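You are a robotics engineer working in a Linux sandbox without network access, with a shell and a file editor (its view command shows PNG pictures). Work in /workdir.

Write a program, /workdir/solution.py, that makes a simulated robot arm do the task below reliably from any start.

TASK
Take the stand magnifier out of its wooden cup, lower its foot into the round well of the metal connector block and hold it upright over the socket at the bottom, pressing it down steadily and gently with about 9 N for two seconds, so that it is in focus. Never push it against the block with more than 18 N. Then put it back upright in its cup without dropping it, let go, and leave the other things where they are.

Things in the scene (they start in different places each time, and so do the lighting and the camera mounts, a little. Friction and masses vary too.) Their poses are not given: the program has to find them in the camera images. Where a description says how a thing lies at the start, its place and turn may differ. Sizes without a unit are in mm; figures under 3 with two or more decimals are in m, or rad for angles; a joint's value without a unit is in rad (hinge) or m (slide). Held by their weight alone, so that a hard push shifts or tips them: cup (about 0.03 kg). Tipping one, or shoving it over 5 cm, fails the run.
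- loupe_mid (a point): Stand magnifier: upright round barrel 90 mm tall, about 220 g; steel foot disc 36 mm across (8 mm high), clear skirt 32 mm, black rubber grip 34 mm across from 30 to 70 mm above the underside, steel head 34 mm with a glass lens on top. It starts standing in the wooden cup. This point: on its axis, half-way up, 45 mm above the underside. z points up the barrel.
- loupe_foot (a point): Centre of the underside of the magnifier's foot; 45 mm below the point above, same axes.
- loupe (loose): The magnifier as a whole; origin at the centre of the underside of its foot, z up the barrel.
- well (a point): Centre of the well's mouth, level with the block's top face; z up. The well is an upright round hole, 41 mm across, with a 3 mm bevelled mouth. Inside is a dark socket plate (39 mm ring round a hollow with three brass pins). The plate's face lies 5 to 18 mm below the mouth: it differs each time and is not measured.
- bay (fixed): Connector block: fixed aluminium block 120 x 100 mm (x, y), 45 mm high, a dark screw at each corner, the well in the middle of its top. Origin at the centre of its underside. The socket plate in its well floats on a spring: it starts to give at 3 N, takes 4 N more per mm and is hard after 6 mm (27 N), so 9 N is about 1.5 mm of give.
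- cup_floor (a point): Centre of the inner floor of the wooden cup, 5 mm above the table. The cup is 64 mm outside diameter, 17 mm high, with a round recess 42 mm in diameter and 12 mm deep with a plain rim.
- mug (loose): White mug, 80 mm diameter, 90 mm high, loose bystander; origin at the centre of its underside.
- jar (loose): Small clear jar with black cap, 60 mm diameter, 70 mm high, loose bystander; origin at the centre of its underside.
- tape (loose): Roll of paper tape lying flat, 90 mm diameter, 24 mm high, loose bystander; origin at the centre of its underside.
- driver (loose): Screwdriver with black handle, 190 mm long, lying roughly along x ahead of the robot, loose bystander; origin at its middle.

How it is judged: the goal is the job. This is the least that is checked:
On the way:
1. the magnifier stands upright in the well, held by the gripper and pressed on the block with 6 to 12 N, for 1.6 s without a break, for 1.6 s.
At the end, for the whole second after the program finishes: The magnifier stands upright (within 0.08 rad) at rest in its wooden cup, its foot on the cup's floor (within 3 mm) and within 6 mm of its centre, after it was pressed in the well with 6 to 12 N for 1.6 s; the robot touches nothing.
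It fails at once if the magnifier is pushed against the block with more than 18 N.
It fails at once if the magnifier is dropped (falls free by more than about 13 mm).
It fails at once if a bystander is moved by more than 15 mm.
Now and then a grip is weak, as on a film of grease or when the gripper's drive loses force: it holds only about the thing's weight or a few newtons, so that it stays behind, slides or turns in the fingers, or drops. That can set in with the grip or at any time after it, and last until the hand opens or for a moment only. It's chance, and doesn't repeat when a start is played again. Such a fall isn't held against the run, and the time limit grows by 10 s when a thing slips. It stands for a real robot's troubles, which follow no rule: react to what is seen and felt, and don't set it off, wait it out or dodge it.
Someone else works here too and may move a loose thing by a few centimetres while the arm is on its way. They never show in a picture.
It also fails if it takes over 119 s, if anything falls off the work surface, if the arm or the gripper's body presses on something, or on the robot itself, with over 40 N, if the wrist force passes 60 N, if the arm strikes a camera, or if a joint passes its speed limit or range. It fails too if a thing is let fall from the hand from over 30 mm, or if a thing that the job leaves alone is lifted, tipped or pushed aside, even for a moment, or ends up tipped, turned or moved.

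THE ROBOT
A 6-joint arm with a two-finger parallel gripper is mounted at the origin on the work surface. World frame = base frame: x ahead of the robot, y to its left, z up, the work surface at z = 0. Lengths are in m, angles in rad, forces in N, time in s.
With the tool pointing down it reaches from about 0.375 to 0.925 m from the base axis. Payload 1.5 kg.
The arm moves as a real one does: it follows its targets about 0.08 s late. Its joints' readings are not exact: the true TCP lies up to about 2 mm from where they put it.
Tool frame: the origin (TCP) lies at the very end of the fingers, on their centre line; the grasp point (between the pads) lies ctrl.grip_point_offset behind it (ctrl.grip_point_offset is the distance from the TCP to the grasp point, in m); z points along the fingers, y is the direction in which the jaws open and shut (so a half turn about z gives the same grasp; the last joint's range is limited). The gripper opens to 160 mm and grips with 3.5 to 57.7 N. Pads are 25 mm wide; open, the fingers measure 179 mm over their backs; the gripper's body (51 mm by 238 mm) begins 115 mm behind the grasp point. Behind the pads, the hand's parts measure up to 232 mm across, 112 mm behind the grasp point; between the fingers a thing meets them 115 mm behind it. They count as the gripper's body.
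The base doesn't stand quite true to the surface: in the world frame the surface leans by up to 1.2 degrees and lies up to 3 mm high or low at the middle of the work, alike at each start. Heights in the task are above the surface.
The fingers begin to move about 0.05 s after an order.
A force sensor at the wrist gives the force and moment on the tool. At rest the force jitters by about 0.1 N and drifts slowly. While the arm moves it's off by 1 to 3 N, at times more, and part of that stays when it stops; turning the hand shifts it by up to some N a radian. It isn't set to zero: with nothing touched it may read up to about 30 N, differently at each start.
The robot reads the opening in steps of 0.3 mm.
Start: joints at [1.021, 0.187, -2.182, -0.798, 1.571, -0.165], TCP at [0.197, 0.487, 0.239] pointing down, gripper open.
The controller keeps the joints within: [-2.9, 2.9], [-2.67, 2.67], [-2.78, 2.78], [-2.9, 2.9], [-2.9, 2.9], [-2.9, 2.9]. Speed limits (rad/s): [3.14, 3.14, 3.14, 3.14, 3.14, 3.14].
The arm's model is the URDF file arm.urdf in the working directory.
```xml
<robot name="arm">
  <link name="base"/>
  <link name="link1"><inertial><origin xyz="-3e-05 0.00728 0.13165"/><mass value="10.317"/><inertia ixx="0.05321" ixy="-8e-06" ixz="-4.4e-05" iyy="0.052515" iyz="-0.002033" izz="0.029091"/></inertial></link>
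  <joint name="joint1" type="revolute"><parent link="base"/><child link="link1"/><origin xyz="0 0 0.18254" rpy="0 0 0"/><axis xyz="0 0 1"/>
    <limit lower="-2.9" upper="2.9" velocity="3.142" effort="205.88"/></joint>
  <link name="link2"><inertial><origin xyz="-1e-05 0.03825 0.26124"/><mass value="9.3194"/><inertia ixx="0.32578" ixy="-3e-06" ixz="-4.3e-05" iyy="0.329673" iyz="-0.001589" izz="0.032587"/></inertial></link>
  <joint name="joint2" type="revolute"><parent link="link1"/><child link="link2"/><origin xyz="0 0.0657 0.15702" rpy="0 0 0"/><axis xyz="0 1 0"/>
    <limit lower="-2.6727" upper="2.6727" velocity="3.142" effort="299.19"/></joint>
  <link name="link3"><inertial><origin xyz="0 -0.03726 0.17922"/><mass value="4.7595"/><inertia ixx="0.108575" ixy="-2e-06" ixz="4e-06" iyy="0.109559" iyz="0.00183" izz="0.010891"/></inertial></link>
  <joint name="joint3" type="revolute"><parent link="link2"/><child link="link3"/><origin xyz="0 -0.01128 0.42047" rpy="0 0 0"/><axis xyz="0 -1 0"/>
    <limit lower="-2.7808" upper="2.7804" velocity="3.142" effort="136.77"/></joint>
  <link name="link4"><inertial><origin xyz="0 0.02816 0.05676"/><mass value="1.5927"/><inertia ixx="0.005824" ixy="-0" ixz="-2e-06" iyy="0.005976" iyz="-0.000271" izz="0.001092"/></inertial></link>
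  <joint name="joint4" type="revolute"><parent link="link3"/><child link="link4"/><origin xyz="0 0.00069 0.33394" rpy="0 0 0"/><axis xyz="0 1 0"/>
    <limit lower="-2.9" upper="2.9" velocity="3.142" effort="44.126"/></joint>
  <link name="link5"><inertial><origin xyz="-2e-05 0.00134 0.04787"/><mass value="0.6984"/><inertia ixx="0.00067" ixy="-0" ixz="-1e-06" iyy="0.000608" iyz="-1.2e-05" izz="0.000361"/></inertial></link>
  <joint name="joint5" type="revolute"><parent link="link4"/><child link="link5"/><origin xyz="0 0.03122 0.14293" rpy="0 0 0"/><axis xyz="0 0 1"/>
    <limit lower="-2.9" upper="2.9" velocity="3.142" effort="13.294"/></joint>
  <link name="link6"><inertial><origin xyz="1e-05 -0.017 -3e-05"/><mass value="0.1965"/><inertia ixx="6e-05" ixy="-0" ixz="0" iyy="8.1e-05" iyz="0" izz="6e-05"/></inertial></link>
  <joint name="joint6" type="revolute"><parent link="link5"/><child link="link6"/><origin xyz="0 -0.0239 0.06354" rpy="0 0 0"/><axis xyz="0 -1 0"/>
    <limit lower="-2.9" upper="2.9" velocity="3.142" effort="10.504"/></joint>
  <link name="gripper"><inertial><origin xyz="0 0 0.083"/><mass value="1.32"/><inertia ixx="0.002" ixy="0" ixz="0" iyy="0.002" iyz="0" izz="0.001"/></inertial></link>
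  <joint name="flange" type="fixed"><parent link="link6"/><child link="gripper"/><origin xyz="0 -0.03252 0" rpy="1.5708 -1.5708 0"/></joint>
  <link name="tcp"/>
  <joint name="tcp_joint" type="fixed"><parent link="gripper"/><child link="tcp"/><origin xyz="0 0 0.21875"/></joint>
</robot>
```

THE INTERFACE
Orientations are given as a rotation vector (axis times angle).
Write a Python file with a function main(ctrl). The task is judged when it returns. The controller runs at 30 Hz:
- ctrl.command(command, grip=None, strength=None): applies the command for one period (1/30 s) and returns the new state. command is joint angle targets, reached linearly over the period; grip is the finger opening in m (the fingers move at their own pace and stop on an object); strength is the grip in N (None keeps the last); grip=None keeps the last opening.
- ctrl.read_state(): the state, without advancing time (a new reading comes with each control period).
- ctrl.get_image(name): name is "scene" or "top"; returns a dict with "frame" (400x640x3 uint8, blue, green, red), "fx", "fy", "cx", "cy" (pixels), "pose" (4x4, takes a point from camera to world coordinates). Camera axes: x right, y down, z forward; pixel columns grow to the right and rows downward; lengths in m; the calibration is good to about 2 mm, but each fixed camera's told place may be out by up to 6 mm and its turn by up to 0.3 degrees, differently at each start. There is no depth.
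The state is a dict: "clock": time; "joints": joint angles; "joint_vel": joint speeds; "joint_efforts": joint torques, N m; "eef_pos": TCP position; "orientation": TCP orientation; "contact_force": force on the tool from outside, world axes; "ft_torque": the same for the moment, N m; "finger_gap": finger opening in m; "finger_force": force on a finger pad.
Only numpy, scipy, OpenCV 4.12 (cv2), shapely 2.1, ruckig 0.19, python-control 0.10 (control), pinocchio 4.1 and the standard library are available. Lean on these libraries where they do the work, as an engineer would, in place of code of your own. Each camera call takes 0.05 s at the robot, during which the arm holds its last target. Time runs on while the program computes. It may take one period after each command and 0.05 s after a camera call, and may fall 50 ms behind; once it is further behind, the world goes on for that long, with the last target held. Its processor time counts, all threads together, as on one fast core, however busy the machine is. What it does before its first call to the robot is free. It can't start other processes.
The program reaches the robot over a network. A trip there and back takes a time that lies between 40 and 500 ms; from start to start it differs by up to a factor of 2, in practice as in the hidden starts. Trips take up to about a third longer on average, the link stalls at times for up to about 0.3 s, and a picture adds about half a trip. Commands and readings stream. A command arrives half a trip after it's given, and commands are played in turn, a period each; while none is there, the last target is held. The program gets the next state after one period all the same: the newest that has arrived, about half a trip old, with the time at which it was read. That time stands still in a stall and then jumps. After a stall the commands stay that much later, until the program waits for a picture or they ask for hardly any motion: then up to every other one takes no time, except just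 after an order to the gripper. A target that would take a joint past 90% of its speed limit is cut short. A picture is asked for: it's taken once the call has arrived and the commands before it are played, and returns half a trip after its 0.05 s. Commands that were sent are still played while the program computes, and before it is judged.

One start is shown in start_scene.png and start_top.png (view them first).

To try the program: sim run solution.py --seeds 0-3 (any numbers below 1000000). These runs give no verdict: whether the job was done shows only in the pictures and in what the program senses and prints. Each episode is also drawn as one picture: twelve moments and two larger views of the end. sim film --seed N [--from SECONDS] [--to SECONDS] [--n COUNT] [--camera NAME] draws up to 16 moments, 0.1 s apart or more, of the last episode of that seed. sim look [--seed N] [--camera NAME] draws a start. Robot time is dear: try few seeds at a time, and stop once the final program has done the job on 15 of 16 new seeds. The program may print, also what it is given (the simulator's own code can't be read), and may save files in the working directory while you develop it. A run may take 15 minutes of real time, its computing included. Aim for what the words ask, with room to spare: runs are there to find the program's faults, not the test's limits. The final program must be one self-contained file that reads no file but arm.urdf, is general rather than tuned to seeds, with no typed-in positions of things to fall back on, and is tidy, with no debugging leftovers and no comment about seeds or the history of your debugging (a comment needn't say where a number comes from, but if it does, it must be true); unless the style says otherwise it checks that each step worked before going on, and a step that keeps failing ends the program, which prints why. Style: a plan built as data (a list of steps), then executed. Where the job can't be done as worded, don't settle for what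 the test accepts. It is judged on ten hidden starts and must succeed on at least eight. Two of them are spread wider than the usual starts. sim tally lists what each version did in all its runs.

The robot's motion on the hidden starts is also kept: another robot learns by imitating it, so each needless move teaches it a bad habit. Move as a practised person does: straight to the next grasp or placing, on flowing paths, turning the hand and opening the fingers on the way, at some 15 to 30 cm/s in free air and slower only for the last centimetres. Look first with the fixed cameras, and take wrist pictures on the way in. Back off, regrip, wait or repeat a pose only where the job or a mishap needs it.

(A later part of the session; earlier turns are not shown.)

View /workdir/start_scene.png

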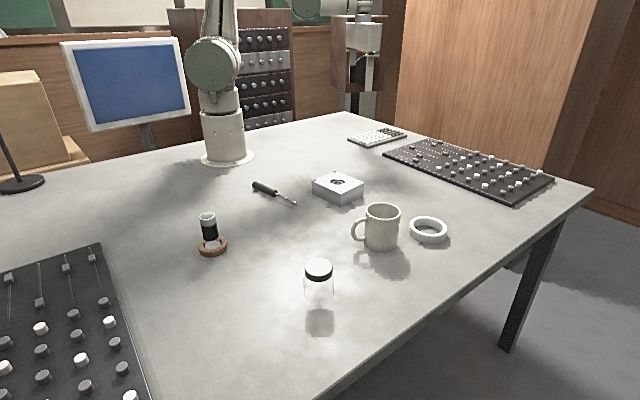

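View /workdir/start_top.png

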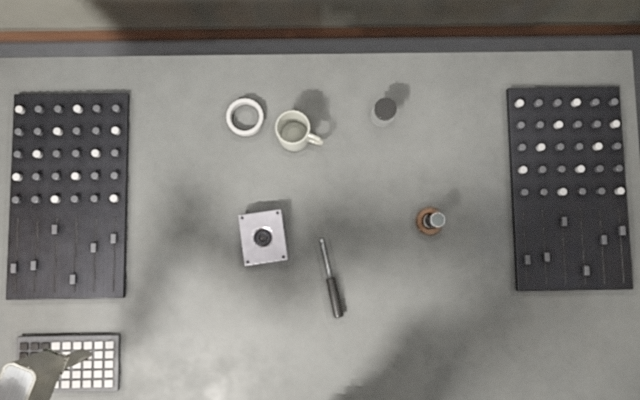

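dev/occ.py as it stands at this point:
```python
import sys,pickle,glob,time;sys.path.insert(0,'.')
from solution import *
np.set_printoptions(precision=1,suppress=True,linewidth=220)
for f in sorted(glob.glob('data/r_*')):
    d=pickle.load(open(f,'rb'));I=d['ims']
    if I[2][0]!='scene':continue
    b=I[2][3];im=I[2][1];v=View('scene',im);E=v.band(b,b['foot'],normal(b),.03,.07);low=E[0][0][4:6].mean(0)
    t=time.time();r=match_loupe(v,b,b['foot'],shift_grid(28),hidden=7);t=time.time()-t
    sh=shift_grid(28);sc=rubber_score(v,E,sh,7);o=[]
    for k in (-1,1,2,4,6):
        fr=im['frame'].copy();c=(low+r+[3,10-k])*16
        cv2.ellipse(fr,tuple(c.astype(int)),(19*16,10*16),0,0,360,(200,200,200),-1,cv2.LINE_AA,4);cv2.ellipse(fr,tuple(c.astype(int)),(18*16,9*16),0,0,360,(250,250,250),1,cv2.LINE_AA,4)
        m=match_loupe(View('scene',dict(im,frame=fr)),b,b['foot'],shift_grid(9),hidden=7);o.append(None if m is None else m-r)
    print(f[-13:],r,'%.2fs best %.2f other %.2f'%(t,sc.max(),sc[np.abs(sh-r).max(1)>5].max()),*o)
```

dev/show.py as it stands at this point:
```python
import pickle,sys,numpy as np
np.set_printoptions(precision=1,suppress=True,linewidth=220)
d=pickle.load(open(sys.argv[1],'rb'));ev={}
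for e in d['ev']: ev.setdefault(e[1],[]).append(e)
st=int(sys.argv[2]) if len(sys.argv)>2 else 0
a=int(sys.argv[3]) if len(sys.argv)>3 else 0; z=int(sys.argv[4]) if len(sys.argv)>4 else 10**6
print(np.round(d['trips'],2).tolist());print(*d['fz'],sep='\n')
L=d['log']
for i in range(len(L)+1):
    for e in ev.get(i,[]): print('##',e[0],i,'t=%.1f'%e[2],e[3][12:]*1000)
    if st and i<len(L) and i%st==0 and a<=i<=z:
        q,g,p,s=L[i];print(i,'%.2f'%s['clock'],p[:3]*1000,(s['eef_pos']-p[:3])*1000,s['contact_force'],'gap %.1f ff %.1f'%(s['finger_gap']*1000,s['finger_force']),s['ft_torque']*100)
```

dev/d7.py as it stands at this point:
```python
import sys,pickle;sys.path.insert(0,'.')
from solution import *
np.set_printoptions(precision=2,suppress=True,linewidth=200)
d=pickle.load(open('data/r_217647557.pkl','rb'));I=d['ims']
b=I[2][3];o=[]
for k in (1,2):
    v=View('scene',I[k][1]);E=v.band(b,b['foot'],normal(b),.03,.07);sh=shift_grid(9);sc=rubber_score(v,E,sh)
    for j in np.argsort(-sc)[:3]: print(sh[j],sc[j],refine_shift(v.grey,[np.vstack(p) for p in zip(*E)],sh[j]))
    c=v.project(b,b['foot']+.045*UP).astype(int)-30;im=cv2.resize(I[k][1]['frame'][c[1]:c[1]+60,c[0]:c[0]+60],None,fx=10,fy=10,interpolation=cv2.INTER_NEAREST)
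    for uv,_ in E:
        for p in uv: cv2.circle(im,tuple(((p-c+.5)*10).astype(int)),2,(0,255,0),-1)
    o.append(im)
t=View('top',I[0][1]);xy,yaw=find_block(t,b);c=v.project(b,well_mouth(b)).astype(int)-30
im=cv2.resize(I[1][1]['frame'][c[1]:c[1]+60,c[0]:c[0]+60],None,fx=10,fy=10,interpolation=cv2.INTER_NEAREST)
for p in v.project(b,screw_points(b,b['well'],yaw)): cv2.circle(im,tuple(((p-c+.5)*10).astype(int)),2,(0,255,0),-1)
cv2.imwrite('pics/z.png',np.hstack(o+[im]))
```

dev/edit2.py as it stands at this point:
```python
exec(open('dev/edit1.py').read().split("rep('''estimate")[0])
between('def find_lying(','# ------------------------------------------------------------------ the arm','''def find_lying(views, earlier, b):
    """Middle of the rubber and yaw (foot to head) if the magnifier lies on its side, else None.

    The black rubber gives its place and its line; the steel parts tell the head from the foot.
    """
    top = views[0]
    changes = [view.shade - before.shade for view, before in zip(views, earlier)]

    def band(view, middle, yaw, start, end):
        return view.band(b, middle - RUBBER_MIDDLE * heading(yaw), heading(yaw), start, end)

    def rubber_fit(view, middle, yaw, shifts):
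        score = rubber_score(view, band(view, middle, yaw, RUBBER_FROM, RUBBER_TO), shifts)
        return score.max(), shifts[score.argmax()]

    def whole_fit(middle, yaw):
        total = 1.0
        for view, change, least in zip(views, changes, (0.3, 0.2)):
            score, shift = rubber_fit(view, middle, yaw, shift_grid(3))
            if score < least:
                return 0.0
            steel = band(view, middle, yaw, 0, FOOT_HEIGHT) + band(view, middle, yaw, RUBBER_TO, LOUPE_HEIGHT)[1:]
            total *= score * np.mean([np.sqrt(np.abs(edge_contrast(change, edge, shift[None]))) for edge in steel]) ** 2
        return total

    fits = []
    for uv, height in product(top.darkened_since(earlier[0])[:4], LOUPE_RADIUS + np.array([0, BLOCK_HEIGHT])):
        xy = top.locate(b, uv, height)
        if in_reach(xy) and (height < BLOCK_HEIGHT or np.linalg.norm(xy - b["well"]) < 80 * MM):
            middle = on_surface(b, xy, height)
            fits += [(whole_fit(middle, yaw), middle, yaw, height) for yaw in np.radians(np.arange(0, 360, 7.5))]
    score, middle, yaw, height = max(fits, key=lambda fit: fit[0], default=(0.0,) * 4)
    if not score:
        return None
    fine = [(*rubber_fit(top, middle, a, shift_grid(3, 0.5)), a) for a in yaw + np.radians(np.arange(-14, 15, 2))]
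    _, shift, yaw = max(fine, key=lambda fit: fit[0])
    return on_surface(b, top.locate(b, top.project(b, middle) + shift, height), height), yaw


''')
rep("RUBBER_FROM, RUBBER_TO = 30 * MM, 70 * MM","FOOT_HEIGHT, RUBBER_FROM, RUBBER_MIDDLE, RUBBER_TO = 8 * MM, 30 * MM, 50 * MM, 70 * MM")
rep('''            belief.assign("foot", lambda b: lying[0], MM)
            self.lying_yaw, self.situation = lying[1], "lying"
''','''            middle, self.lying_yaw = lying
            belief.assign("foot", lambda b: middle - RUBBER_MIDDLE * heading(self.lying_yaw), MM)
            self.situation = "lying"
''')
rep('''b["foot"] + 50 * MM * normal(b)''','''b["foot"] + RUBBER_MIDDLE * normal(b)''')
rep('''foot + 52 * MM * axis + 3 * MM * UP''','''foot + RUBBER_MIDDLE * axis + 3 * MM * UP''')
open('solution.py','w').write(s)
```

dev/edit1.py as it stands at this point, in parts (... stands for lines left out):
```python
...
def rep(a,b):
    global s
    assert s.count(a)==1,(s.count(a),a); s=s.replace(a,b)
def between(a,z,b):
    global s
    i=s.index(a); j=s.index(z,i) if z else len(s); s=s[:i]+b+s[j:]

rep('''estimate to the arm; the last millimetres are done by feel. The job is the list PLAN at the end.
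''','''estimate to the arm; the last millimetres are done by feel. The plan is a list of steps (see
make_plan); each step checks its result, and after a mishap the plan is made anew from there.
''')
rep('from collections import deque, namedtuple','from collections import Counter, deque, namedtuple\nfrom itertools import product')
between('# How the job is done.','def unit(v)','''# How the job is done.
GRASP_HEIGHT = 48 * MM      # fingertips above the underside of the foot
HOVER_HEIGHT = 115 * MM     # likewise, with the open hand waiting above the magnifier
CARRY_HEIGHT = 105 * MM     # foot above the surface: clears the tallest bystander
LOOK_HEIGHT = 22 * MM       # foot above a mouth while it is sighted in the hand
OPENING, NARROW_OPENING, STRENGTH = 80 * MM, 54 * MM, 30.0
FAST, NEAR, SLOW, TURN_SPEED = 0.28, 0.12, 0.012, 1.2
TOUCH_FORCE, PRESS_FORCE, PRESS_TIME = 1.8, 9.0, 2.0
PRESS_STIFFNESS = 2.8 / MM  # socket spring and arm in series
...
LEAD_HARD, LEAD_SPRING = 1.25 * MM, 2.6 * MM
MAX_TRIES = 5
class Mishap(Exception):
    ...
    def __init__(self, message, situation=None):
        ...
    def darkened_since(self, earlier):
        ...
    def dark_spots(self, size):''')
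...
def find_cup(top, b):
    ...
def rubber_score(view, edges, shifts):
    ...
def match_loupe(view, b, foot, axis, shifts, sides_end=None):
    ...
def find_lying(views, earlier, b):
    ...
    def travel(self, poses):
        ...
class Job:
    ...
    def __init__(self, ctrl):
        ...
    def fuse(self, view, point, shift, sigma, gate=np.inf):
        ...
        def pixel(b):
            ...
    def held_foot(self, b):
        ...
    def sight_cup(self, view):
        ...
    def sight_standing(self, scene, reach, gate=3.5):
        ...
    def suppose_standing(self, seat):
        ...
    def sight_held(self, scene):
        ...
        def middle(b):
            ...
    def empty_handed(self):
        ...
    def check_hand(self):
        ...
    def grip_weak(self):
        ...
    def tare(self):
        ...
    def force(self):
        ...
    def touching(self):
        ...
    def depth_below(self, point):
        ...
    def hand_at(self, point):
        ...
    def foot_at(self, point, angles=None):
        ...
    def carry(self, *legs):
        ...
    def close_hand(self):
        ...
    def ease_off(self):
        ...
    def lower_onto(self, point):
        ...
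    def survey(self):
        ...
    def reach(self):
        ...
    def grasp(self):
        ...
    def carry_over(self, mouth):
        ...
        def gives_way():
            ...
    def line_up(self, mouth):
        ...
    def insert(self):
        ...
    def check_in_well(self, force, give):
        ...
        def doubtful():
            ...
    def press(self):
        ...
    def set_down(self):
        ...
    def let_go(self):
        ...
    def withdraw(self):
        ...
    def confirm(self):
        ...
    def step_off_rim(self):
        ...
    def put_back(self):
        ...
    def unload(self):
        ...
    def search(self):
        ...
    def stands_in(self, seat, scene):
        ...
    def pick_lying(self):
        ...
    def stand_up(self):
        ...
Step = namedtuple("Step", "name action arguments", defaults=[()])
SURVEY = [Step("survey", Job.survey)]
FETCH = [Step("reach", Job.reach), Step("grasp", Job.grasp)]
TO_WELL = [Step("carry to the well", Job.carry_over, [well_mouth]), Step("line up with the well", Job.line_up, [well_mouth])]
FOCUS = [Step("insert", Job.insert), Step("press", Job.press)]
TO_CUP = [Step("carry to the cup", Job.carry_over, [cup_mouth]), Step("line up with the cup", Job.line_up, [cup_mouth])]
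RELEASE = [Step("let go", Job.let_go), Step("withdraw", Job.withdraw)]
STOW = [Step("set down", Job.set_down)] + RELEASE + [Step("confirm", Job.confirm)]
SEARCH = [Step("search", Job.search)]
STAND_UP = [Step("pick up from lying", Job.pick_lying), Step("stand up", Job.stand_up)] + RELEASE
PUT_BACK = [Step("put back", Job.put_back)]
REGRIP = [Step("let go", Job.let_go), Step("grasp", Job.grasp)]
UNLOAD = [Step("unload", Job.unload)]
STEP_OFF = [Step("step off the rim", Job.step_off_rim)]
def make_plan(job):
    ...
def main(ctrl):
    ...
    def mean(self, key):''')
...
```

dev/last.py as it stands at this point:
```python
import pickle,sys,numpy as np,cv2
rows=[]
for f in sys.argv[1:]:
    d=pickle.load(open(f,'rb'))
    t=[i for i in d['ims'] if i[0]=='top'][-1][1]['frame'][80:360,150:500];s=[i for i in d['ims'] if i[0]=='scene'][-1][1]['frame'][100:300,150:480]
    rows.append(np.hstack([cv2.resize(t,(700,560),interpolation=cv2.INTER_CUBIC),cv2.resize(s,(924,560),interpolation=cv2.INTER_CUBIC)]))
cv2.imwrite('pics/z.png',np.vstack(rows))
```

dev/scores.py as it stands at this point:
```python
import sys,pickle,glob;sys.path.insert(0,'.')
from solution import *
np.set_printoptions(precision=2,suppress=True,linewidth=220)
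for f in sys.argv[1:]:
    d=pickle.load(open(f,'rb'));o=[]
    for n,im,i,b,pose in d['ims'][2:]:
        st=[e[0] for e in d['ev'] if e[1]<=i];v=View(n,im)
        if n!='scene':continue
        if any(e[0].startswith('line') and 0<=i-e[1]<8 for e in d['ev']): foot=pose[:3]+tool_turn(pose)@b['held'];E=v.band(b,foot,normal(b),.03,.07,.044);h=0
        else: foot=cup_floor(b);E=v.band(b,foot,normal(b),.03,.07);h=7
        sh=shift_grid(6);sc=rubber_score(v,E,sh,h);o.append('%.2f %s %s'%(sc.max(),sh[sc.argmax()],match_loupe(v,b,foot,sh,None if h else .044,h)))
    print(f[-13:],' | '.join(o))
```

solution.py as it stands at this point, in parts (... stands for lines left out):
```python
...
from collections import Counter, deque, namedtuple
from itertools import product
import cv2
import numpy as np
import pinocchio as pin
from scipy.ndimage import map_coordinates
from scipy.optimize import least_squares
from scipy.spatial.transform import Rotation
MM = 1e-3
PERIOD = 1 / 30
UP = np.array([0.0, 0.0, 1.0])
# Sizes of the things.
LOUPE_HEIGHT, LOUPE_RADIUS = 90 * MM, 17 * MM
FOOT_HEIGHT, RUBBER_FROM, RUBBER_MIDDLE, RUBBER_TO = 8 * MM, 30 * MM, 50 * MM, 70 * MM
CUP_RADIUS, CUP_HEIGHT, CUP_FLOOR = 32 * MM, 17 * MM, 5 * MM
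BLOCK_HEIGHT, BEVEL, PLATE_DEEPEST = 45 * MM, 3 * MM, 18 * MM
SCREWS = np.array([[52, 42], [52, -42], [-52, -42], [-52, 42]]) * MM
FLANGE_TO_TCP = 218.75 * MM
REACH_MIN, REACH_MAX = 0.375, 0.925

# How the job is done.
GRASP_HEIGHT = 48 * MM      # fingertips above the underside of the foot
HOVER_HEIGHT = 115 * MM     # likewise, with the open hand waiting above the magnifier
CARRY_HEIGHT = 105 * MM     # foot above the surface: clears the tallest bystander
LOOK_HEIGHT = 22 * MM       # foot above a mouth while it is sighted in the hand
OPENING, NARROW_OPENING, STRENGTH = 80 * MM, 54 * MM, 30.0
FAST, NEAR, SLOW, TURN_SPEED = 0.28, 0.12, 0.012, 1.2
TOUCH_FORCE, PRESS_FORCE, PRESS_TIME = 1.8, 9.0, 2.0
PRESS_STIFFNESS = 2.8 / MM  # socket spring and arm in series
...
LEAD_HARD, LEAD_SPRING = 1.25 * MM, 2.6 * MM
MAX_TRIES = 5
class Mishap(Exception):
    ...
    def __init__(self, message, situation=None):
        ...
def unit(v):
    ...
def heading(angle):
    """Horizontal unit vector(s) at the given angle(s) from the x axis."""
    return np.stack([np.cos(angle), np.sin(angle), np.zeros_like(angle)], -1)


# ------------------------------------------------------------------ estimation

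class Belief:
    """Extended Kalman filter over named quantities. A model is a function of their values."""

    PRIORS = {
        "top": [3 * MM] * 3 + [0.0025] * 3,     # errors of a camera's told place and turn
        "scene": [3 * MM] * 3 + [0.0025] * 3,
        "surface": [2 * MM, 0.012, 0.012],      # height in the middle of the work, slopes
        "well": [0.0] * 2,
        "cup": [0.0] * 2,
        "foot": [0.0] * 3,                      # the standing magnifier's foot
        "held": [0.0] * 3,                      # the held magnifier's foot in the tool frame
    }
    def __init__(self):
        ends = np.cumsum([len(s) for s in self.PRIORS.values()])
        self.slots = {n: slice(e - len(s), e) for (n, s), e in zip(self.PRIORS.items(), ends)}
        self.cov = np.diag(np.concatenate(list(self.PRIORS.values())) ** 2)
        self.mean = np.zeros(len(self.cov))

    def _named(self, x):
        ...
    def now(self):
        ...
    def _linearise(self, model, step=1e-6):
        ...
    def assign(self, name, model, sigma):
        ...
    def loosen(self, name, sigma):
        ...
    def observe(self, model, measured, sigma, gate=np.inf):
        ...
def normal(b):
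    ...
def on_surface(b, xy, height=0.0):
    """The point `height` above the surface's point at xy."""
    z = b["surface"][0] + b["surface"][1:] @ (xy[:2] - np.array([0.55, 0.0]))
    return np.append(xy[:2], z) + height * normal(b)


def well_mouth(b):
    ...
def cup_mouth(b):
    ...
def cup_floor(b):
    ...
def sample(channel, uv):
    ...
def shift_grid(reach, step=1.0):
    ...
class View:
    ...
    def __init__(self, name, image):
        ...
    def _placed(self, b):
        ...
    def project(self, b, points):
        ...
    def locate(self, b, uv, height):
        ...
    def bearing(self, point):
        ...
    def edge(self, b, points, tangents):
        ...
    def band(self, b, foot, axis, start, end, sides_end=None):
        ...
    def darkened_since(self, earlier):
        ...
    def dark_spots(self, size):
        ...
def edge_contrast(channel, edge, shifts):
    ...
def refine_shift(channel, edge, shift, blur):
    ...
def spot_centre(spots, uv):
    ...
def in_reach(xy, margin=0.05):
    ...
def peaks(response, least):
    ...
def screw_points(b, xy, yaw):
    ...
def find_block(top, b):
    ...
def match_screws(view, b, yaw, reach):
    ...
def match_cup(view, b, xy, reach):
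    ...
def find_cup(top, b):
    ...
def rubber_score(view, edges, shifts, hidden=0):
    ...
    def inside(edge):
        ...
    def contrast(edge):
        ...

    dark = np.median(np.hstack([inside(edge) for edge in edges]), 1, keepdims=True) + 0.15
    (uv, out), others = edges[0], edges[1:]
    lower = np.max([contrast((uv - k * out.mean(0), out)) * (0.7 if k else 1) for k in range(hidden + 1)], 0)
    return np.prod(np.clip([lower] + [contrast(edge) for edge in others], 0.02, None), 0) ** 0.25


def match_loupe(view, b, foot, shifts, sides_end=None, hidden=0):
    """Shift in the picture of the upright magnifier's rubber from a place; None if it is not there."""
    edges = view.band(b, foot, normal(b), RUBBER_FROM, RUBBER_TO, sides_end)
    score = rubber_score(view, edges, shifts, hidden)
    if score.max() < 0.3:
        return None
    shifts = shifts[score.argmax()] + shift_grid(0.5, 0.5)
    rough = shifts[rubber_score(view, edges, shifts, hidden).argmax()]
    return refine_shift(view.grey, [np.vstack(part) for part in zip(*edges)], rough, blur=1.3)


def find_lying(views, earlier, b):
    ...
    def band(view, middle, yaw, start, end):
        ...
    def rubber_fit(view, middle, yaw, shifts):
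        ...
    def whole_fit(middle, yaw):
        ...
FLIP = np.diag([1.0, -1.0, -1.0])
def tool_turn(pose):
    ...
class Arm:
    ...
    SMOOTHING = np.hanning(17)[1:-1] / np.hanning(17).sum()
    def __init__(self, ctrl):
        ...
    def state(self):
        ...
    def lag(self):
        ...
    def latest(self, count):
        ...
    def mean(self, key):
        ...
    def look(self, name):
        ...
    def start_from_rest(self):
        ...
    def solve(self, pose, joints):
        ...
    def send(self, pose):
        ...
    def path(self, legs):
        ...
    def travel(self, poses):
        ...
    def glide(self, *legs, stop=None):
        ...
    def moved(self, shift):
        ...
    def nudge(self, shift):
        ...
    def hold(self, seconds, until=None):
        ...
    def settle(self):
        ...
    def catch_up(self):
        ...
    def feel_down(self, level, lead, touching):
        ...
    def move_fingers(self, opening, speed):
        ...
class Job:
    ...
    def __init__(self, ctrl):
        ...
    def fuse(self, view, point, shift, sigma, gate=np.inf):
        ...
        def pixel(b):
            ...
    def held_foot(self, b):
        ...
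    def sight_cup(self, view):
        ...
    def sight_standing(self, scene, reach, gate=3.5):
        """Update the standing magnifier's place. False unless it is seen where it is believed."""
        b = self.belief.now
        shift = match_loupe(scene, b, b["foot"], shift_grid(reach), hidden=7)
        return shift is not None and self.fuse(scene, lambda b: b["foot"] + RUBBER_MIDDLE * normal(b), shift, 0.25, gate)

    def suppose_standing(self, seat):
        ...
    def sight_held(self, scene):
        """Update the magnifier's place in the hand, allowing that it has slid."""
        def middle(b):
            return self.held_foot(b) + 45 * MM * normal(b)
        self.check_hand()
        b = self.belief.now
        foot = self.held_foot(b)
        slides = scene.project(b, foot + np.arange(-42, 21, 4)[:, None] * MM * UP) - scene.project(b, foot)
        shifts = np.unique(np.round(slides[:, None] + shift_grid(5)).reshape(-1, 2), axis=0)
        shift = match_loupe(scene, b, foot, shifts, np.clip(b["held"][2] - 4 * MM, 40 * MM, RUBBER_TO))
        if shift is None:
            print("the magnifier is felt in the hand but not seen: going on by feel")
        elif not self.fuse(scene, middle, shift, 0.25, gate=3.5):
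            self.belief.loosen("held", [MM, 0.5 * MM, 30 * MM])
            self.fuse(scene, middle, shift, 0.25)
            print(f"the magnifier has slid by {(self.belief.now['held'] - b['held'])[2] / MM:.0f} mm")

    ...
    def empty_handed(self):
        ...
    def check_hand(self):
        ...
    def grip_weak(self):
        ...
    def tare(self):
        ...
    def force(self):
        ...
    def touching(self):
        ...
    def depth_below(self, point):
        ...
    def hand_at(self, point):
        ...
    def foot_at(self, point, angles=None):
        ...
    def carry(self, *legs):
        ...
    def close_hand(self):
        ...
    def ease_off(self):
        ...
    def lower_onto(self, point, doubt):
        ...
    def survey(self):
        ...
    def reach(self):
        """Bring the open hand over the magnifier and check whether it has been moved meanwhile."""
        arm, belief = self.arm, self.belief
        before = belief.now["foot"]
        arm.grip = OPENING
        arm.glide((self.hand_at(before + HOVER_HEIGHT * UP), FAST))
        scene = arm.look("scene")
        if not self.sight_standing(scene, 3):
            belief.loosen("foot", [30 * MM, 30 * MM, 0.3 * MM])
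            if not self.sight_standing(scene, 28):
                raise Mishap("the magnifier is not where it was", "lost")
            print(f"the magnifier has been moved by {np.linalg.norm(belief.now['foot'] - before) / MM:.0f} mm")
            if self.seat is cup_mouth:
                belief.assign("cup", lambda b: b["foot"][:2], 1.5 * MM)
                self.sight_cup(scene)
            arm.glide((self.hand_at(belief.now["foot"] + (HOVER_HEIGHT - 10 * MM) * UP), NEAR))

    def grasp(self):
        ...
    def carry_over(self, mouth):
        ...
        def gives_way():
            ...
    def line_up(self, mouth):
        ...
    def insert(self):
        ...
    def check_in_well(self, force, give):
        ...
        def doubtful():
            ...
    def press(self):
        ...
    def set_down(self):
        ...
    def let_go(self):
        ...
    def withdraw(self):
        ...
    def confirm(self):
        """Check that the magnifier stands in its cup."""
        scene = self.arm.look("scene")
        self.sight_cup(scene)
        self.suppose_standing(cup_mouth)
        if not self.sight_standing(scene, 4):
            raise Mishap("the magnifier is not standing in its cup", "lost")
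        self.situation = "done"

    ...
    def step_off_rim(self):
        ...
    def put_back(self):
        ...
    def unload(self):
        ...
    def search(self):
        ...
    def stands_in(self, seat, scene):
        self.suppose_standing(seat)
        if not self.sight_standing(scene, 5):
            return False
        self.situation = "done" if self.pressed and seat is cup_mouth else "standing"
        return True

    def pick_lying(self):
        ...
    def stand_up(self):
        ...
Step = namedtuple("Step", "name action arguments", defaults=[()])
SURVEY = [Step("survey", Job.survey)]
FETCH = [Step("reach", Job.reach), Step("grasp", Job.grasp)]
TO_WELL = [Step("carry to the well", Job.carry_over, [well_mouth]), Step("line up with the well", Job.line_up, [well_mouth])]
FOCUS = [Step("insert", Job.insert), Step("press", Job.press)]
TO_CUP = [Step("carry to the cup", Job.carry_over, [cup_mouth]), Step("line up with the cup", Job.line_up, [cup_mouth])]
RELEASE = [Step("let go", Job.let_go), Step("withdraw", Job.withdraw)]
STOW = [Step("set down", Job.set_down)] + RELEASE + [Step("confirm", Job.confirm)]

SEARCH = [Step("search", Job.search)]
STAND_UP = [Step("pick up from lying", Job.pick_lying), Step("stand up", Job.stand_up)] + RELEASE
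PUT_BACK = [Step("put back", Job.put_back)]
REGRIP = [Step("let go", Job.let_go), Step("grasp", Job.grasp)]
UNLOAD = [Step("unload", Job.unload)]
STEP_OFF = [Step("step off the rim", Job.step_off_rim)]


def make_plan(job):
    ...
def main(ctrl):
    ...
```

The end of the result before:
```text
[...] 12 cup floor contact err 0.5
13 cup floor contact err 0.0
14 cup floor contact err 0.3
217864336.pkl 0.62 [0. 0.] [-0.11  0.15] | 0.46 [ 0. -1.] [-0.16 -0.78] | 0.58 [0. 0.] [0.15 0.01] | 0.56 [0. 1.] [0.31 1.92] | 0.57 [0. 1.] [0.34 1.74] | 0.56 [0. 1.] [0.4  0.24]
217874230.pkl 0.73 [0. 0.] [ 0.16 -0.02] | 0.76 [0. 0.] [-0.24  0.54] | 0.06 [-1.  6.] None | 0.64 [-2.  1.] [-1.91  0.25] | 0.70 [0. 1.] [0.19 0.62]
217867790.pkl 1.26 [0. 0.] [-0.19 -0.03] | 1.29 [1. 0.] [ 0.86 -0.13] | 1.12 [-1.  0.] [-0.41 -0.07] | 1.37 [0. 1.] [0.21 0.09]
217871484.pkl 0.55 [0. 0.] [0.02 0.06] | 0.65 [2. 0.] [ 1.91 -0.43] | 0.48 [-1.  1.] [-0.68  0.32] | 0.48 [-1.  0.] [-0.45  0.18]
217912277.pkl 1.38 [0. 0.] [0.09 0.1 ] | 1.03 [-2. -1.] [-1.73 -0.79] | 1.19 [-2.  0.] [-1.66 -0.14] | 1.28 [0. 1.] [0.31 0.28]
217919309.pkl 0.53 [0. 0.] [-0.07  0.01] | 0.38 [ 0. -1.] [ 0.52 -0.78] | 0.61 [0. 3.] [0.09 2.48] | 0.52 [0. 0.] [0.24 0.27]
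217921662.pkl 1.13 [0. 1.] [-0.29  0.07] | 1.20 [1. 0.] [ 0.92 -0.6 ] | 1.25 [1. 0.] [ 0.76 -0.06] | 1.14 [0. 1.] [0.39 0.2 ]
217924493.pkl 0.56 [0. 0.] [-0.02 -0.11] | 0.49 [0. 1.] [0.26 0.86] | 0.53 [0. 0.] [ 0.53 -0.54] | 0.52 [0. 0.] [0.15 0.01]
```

```bash
cd /workdir; cat > dev/edit4.py <<'E'
exec(open('dev/edit1.py').read().split("rep('''estimate")[0])
rep('''REACH_MIN, REACH_MAX = 0.375, 0.925
''','''REACH_MIN, REACH_MAX = 0.375, 0.925
# How the base stands to the surface, the same at every start, as measured by touch: the surface's
# height at SURFACE_DATUM and its slopes along x and y. The filter starts from this and refines it.
SURFACE_DATUM, SURFACE_LEAN = np.array([0.55, 0.0]), (1.0 * MM, -0.0115, -0.001)
''')
rep('''"surface": [2 * MM, 0.012, 0.012],      # height in the middle of the work, slopes''','''"surface": [0.8 * MM, 0.003, 0.003],    # height and slopes''')
rep('''        self.mean = np.zeros(len(self.cov))
''','''        self.mean = np.zeros(len(self.cov))
        self.mean[self.slots["surface"]] = SURFACE_LEAN
''')
rep("np.array([0.55, 0.0]))\n    return","SURFACE_DATUM)\n    return")
rep('''def match_loupe(view, b, foot, shifts, sides_end=None, hidden=0):''','''def match_loupe(view, b, foot, shifts, least, sides_end=None, hidden=0):''')
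rep("if score.max() < 0.3:","if score.max() < least:")
rep('''    return refine_shift(view.grey, [np.vstack(part) for part in zip(*edges)], rough, blur=1.3)''','''    uv, out = (np.vstack(part) for part in zip(*edges))
    surround = np.percentile(sample(view.grey, uv + rough + 1.5 * out), 60)
    return refine_shift(np.minimum(view.grey, surround), (uv, out), rough, blur=1.3)''')
rep('shift_grid(reach), hidden=7)','shift_grid(reach), 0.27, hidden=7)')
rep('''        shift = match_loupe(scene, b, foot, shifts, np.clip(b["held"][2] - 4 * MM, 40 * MM, RUBBER_TO))''','''        bare_to = np.clip(b["held"][2] - 4 * MM, 40 * MM, RUBBER_TO)   # the fingers cover its sides above
        shift = match_loupe(scene, b, foot, shifts, 0.2, bare_to)''')
rep("if not self.sight_standing(scene, 3):","if not self.sight_standing(scene, 28, gate=4.0):")
rep("if not self.sight_standing(scene, 5):","if not self.sight_standing(scene, 12, gate=4.0):")
rep("if not self.sight_standing(scene, 4):","if not self.sight_standing(scene, 12, gate=5.0):")
open('solution.py','w').write(s)
E
python dev/edit4.py; sed -i 's/sh,None if h/sh,.2,None if h/' dev/scores.py; sed -i 's/,hidden=7)/,.27,hidden=7)/g' dev/occ.py
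python dev/scores.py data/r_217864336.pkl data/r_217919309.pkl; python dev/replay.py | head -9; python dev/occ.py
cat > dev/d9.py <<'E'
import sys,pickle;sys.path.insert(0,'.')
from solution import *
cols=[]
for f in sys.argv[1:]:
    d=pickle.load(open(f,'rb'));I=d['ims']
    for e in d['ev']:
        if e[0]!='pick up from lying':continue
        k=[k for k,i in enumerate(I) if i[2]<=e[1]][-2];b=I[k][3]
        v=View('top',I[k][1]),View('scene',I[k+1][1]);r=find_lying(v,(View('top',I[0][1]),View('scene',I[1][1])),b);print(r);o=[]
        for j in(0,1):
            c=v[j].project(b,r[0]).astype(int)-50;im=cv2.resize(I[k+j][1]['frame'][c[1]:c[1]+100,c[0]:c[0]+100],None,fx=4.5,fy=4.5,interpolation=cv2.INTER_CUBIC)
            for a,z,col in((0,.008,(0,0,255)),(.03,.07,(0,255,0))):
                for uv,_ in v[j].band(b,r[0]-.05*heading(r[1]),heading(r[1]),a,z):
                    for p in uv: cv2.circle(im,tuple(((p-c+.5)*4.5).astype(int)),1,col,-1)
            o.append(im)
        cols.append(np.vstack(o))
cv2.imwrite('pics/z.png',np.hstack(cols))
E
python dev/d9.py data/r_217647557.pkl data/r_217702024.pkl
```

View /workdir/pics/z.png

```text
217864336.pkl 0.62 [0. 0.] [-0.12  0.17] | 0.46 [ 0. -1.] [-0.11 -0.81] | 0.58 [0. 0.] [ 0.16 -0.01] | 0.56 [0. 1.] [0.32 1.75] | 0.57 [0. 1.] [0.34 1.61] | 0.56 [0. 1.] [0.38 0.25]
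217919309.pkl 0.53 [0. 0.] [-0.07  0.01] | 0.38 [ 0. -1.] [ 0.44 -0.7 ] | 0.61 [0. 3.] [0.08 2.48] | 0.52 [0. 0.] [0.23 0.27]
7 [-0.2  0.7] [1.3 1.  0.8] [445.2 -53.8] [  1.2 -11.7  -0.9] [-0.  -0.  46.4]
8 [ 1.9 -1.4] [1.6 1.8 1.4] [398.4 369.2] [  0.9 -11.2  -1.9] [-1.4  0.1 47.3]
9 [0.5 1.3] [1.2 1.  0.8] [470.9 -30. ] [  1.2 -10.   -0. ] [-1.3 -0.2 48.3]
10 [-1.5  0.7] [1.3 1.3 1. ] [533.3 129.7] [  1.1 -11.7  -1.2] [ 1.  -0.4 46.2]
11 [ 0.8 -0.8] [1.4 1.5 1.1] [403.5 294.3] [  1.  -11.2  -2.1] [ 1.1  0.4 45. ]
12 [1.1 0. ] [1.4 0.9 0.9] [ 419.9 -203.4] [  0.9 -10.7   0.5] [-0.1 -0.1 45.4]
13 [-0.   0.1] [1.5 0.9 1. ] [ 428.4 -237.5] [  1.1 -10.9  -0. ] [-0.6 -0.2 46.9]
14 [-0.5  0.7] [1.3 1.  1. ] [ 624.8 -129.8] [  1.  -11.5  -0.7] [ 1.1 -0.  48.7]
mean [0.25, 0.16] rms [1.02, 0.85] max 2.35
217153808.pkl [ 0.1 -0.1] 0.04s best 0.84 other 0.29 [0.  0.2] [-0.1 -0.6] [-0.  -0.4] [-0.  -0.2] [ 0.  -0.2]
217160823.pkl [ 0.1 -0.2] 0.04s best 1.16 other 0.35 [-0.   0.1] [ 0.1 -1. ] [ 0. -0.] [-0.  0.] [ 0.7 -5.7]
217162803.pkl [-0.2  0.1] 0.04s best 1.02 other 0.26 [0. 0.] [0. 0.] [0.  0.3] [0.  0.3] [0.1 0.4]
217169056.pkl [ 0.  -0.1] 0.04s best 0.71 other 0.25 [0. 0.] [-0.  -0.3] [-0.  -0.2] [-0.  -0.1] [ 0.  -0.1]
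217313820.pkl [0.  0.1] 0.04s best 1.00 other 0.31 [0.  0.2] [-0.1 -0.7] [0.1 0.4] [0.1 0.4] [0.1 0.3]
217314082.pkl [ 0.1 -0.3] 0.04s best 0.82 other 0.30 [0. 0.] [-0.  -0.3] [-0.  -0.1] [0. 0.] [-0.  0.]
217314637.pkl [-0.  -0.2] 0.04s best 0.81 other 0.32 [-0. -0.] [-0.  -0.1] [0.  0.1] [0.  0.2] [0.  0.2]
217647557.pkl [ 0.  -1.7] 0.04s best 0.63 other 0.20 [-0.   0.1] [ 0.1 -1.1] [0. 0.] [-0.   0.1] [-0. -0.]
217686291.pkl [ 0.1 -0.1] 0.04s best 0.73 other 0.24 [-0.   0.1] [-0.  -0.3] [-0.  -0.3] [-0. -0.] [ 0. -0.]
217686754.pkl [ 0.  -0.1] 0.04s best 0.55 other 0.19 [0. 0.] [-0.1 -0.4] [-0.  -0.3] [-0.  -0.2] [-0.  -0.2]
217702024.pkl [-0.  -0.1] 0.04s best 1.36 other 0.44 [0.  0.1] [ 0.1 -0.8] [ 0.  -0.3] [ 0.  -0.2] [-0.  -0.3]
217864336.pkl [-0.1  0.2] 0.04s best 0.63 other 0.20 [0.  0.1] [ 0.1 -1. ] [0.  0.1] [-0.   0.1] [-0. -0.]
217867790.pkl [-0.1 -0. ] 0.04s best 1.33 other 0.45 [0.  0.1] [ 0.  -0.7] [ 0.1 -0.4] [ 0.  -0.2] [ 0.  -0.3]
217871484.pkl [-0.1  0.1] 0.04s best 0.55 other 0.18 [ 0. -0.] [-0.1 -0.5] [-0.  -0.3] [-0.  -0.3] [-0.  -0.3]
217874230.pkl [ 0.1 -0. ] 0.04s best 0.73 other 0.24 [-0.   0.1] [-0.  -0.4] [-0.  -0.3] [-0. -0.] [ 0. -0.]
217912277.pkl [0.1 0.1] 0.04s best 1.39 other 0.37 [-0. -0.] [-0.2 -0.8] [-0.  -0.1] [0. 0.] [0.1 0. ]
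217919309.pkl [-0.  0.] 0.04s best 0.53 other 0.15 [-0.   0.1] [ 0.1 -0.6] [ 0.  -0.1] [0. 0.] [ 0. -0.]
217921662.pkl [-0.1  0.1] 0.04s best 1.20 other 0.32 [-0.   0.2] [ 0. -1.] [ 0.  -0.1] [-0.  -0.1] [-0.  -0.1]
217924493.pkl [-0.  -0.1] 0.04s best 0.56 other 0.18 [-0.   0.1] [ 0. -0.] [ 0.1 -0.3] [ 0.  -0.1] [ 0.5 -4.3]
(array([0.47274426, 0.14340125, 0.01601325]), np.float64(2.652900463031381), np.float64(0.0))
(array([0.67656539, 0.21561722, 0.01731421]), np.float64(2.129301687433082), np.float64(0.0))
(array([0.66880717, 0.21063697, 0.01735725]), np.float64(2.0943951023931953), np.float64(0.0))
(array([0.6751933 , 0.21186412, 0.0173258 ]), np.float64(2.024581932313422), np.float64(0.0))
```

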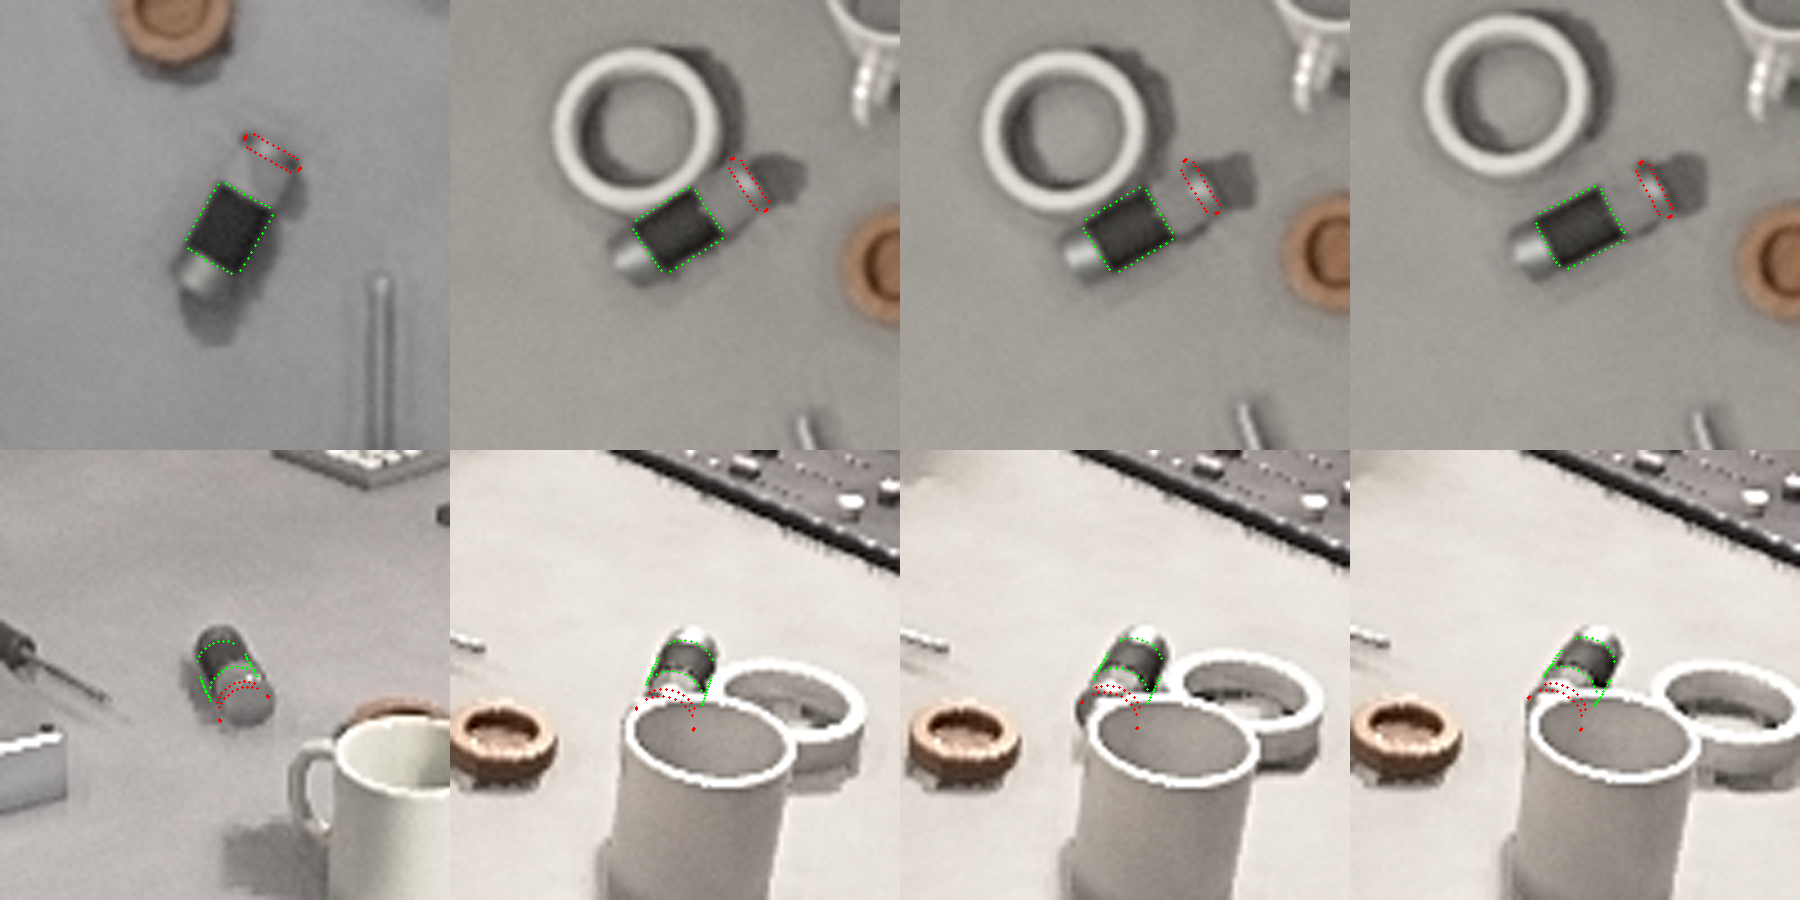

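```bash
cd /workdir; python dev/show.py data/r_217864336.pkl | tail -9; cat > dev/d7.py <<'E'
import sys,pickle;sys.path.insert(0,'.')
from solution import *
d=pickle.load(open('data/r_217864336.pkl','rb'));I=d['ims'];o=[]
for n,im,i,b,p in I:
    if n!='scene':continue
    v=View(n,im);c=v.project(I[2][3],I[2][3]['foot']+.045*UP).astype(int)-[20,30];t=cv2.resize(im['frame'][c[1]:c[1]+60,c[0]:c[0]+40],None,fx=7,fy=7,interpolation=cv2.INTER_NEAREST)
    if i>1000:
        r=match_loupe(v,b,cup_floor(b),shift_grid(6),.2,None,7)
        for uv,_ in v.band(b,cup_floor(b),UP,.03,.07):
            for q in uv: cv2.circle(t,tuple(((q+r-c+.5)*7).astype(int)),1,(0,255,0),-1)
    o.append(t)
cv2.imwrite('pics/z.png',np.hstack(o))
E
python dev/d7.py
cat > dev/feas.py <<'E'
import sys,pickle,time;sys.path.insert(0,'.')
from solution import *
d=pickle.load(open('data/r_217864336.pkl','rb'))
class C:
    def read_state(s): return d['log'][0][3]
class Stop(Exception):pass
def g(*a,**k): raise Stop
for x,y in product((.4,.48,.58,.7),(-.25,0,.25)):
    o='';T=0
    for yaw in np.arange(-np.pi,np.pi,np.pi/6):
        j=Job(C());a=j.arm;a.start_from_rest();j.yaw=-.6
        for p in a.path([(np.r_[a.pose[:3],0,0,0],.28)]): a.joints=a.solve(p,a.joints);a.pose=p
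        a.glide=g;j.lying_yaw=yaw%(2*np.pi);j.belief.assign('foot',lambda b:np.array([x,y,.017])-.05*heading(yaw),.001)
        t=time.time()
        try:j.pick_lying()
        except Stop:o+='%d'%round(abs(j.upright_angles[1])*180/np.pi/10)
        except Mishap:o+='-'
        T=max(T,time.time()-t)
    print(x,y,o,'%.1f'%T)
E
python dev/feas.py
```

View /workdir/pics/z.png

```text
## walls 435 t=17.0 [  1.4  -6.5  -3.8 445.6 -53.8 593.  177.  593.3 177.7   5.6   0.3   0.   46.6]
## carry to the cup 798 t=29.1 [  1.4  -6.5  -3.8 445.6 -53.8 593.  177.  593.3 177.7   5.6   0.3   0.   46.6]
## line up with the cup 866 t=31.4 [  1.4  -6.5  -3.8 445.6 -53.8 593.  177.  446.2 -53.3  37.1   0.3   0.   46.6]
## set down 903 t=33.1 [  1.5  -6.8  -3.6 445.8 -54.  593.2 176.6 446.6 -53.5  37.3   0.7  -0.1  46.4]
## let go 1012 t=36.7 [  1.5  -6.8  -3.6 445.8 -54.  593.2 176.6 446.6 -53.5  37.3   0.7  -0.1  46.4]
## withdraw 1020 t=37.0 [  1.5  -6.8  -3.6 445.8 -54.  593.2 176.6 593.3 176.7   6.1   0.7  -0.1  46.4]
## confirm 1048 t=37.9 [  1.5  -6.8  -3.6 445.8 -54.  593.2 176.6 593.3 176.7   6.1   0.7  -0.1  46.4]
## search 1048 t=38.4 [  1.5  -6.8  -3.6 445.8 -54.  593.2 176.6 593.2 176.7   5.6   0.7  -0.1  46.4]
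## end 1148 t=43.3 [  1.6  -7.2  -3.9 445.9 -54.1 594.2 177.4 594.6 176.9   5.5   0.5  -0.1  46.4]
0.4 -0.25 --4444644--- 0.0
0.4 0 ------------ 0.0
0.4 0.25 ---64464466- 0.0
0.48 -0.25 --44444446-- 0.0
0.48 0 --46466446-- 0.0
0.48 0.25 ---46664666- 0.0
0.58 -0.25 --44664446-- 0.0
0.58 0 --444646466- 0.0
0.58 0.25 --6664646666 0.0
0.7 -0.25 --446-6466-- 0.1
0.7 0 --6446-6666- 0.1
0.7 0.25 --6666--6666 0.0
```

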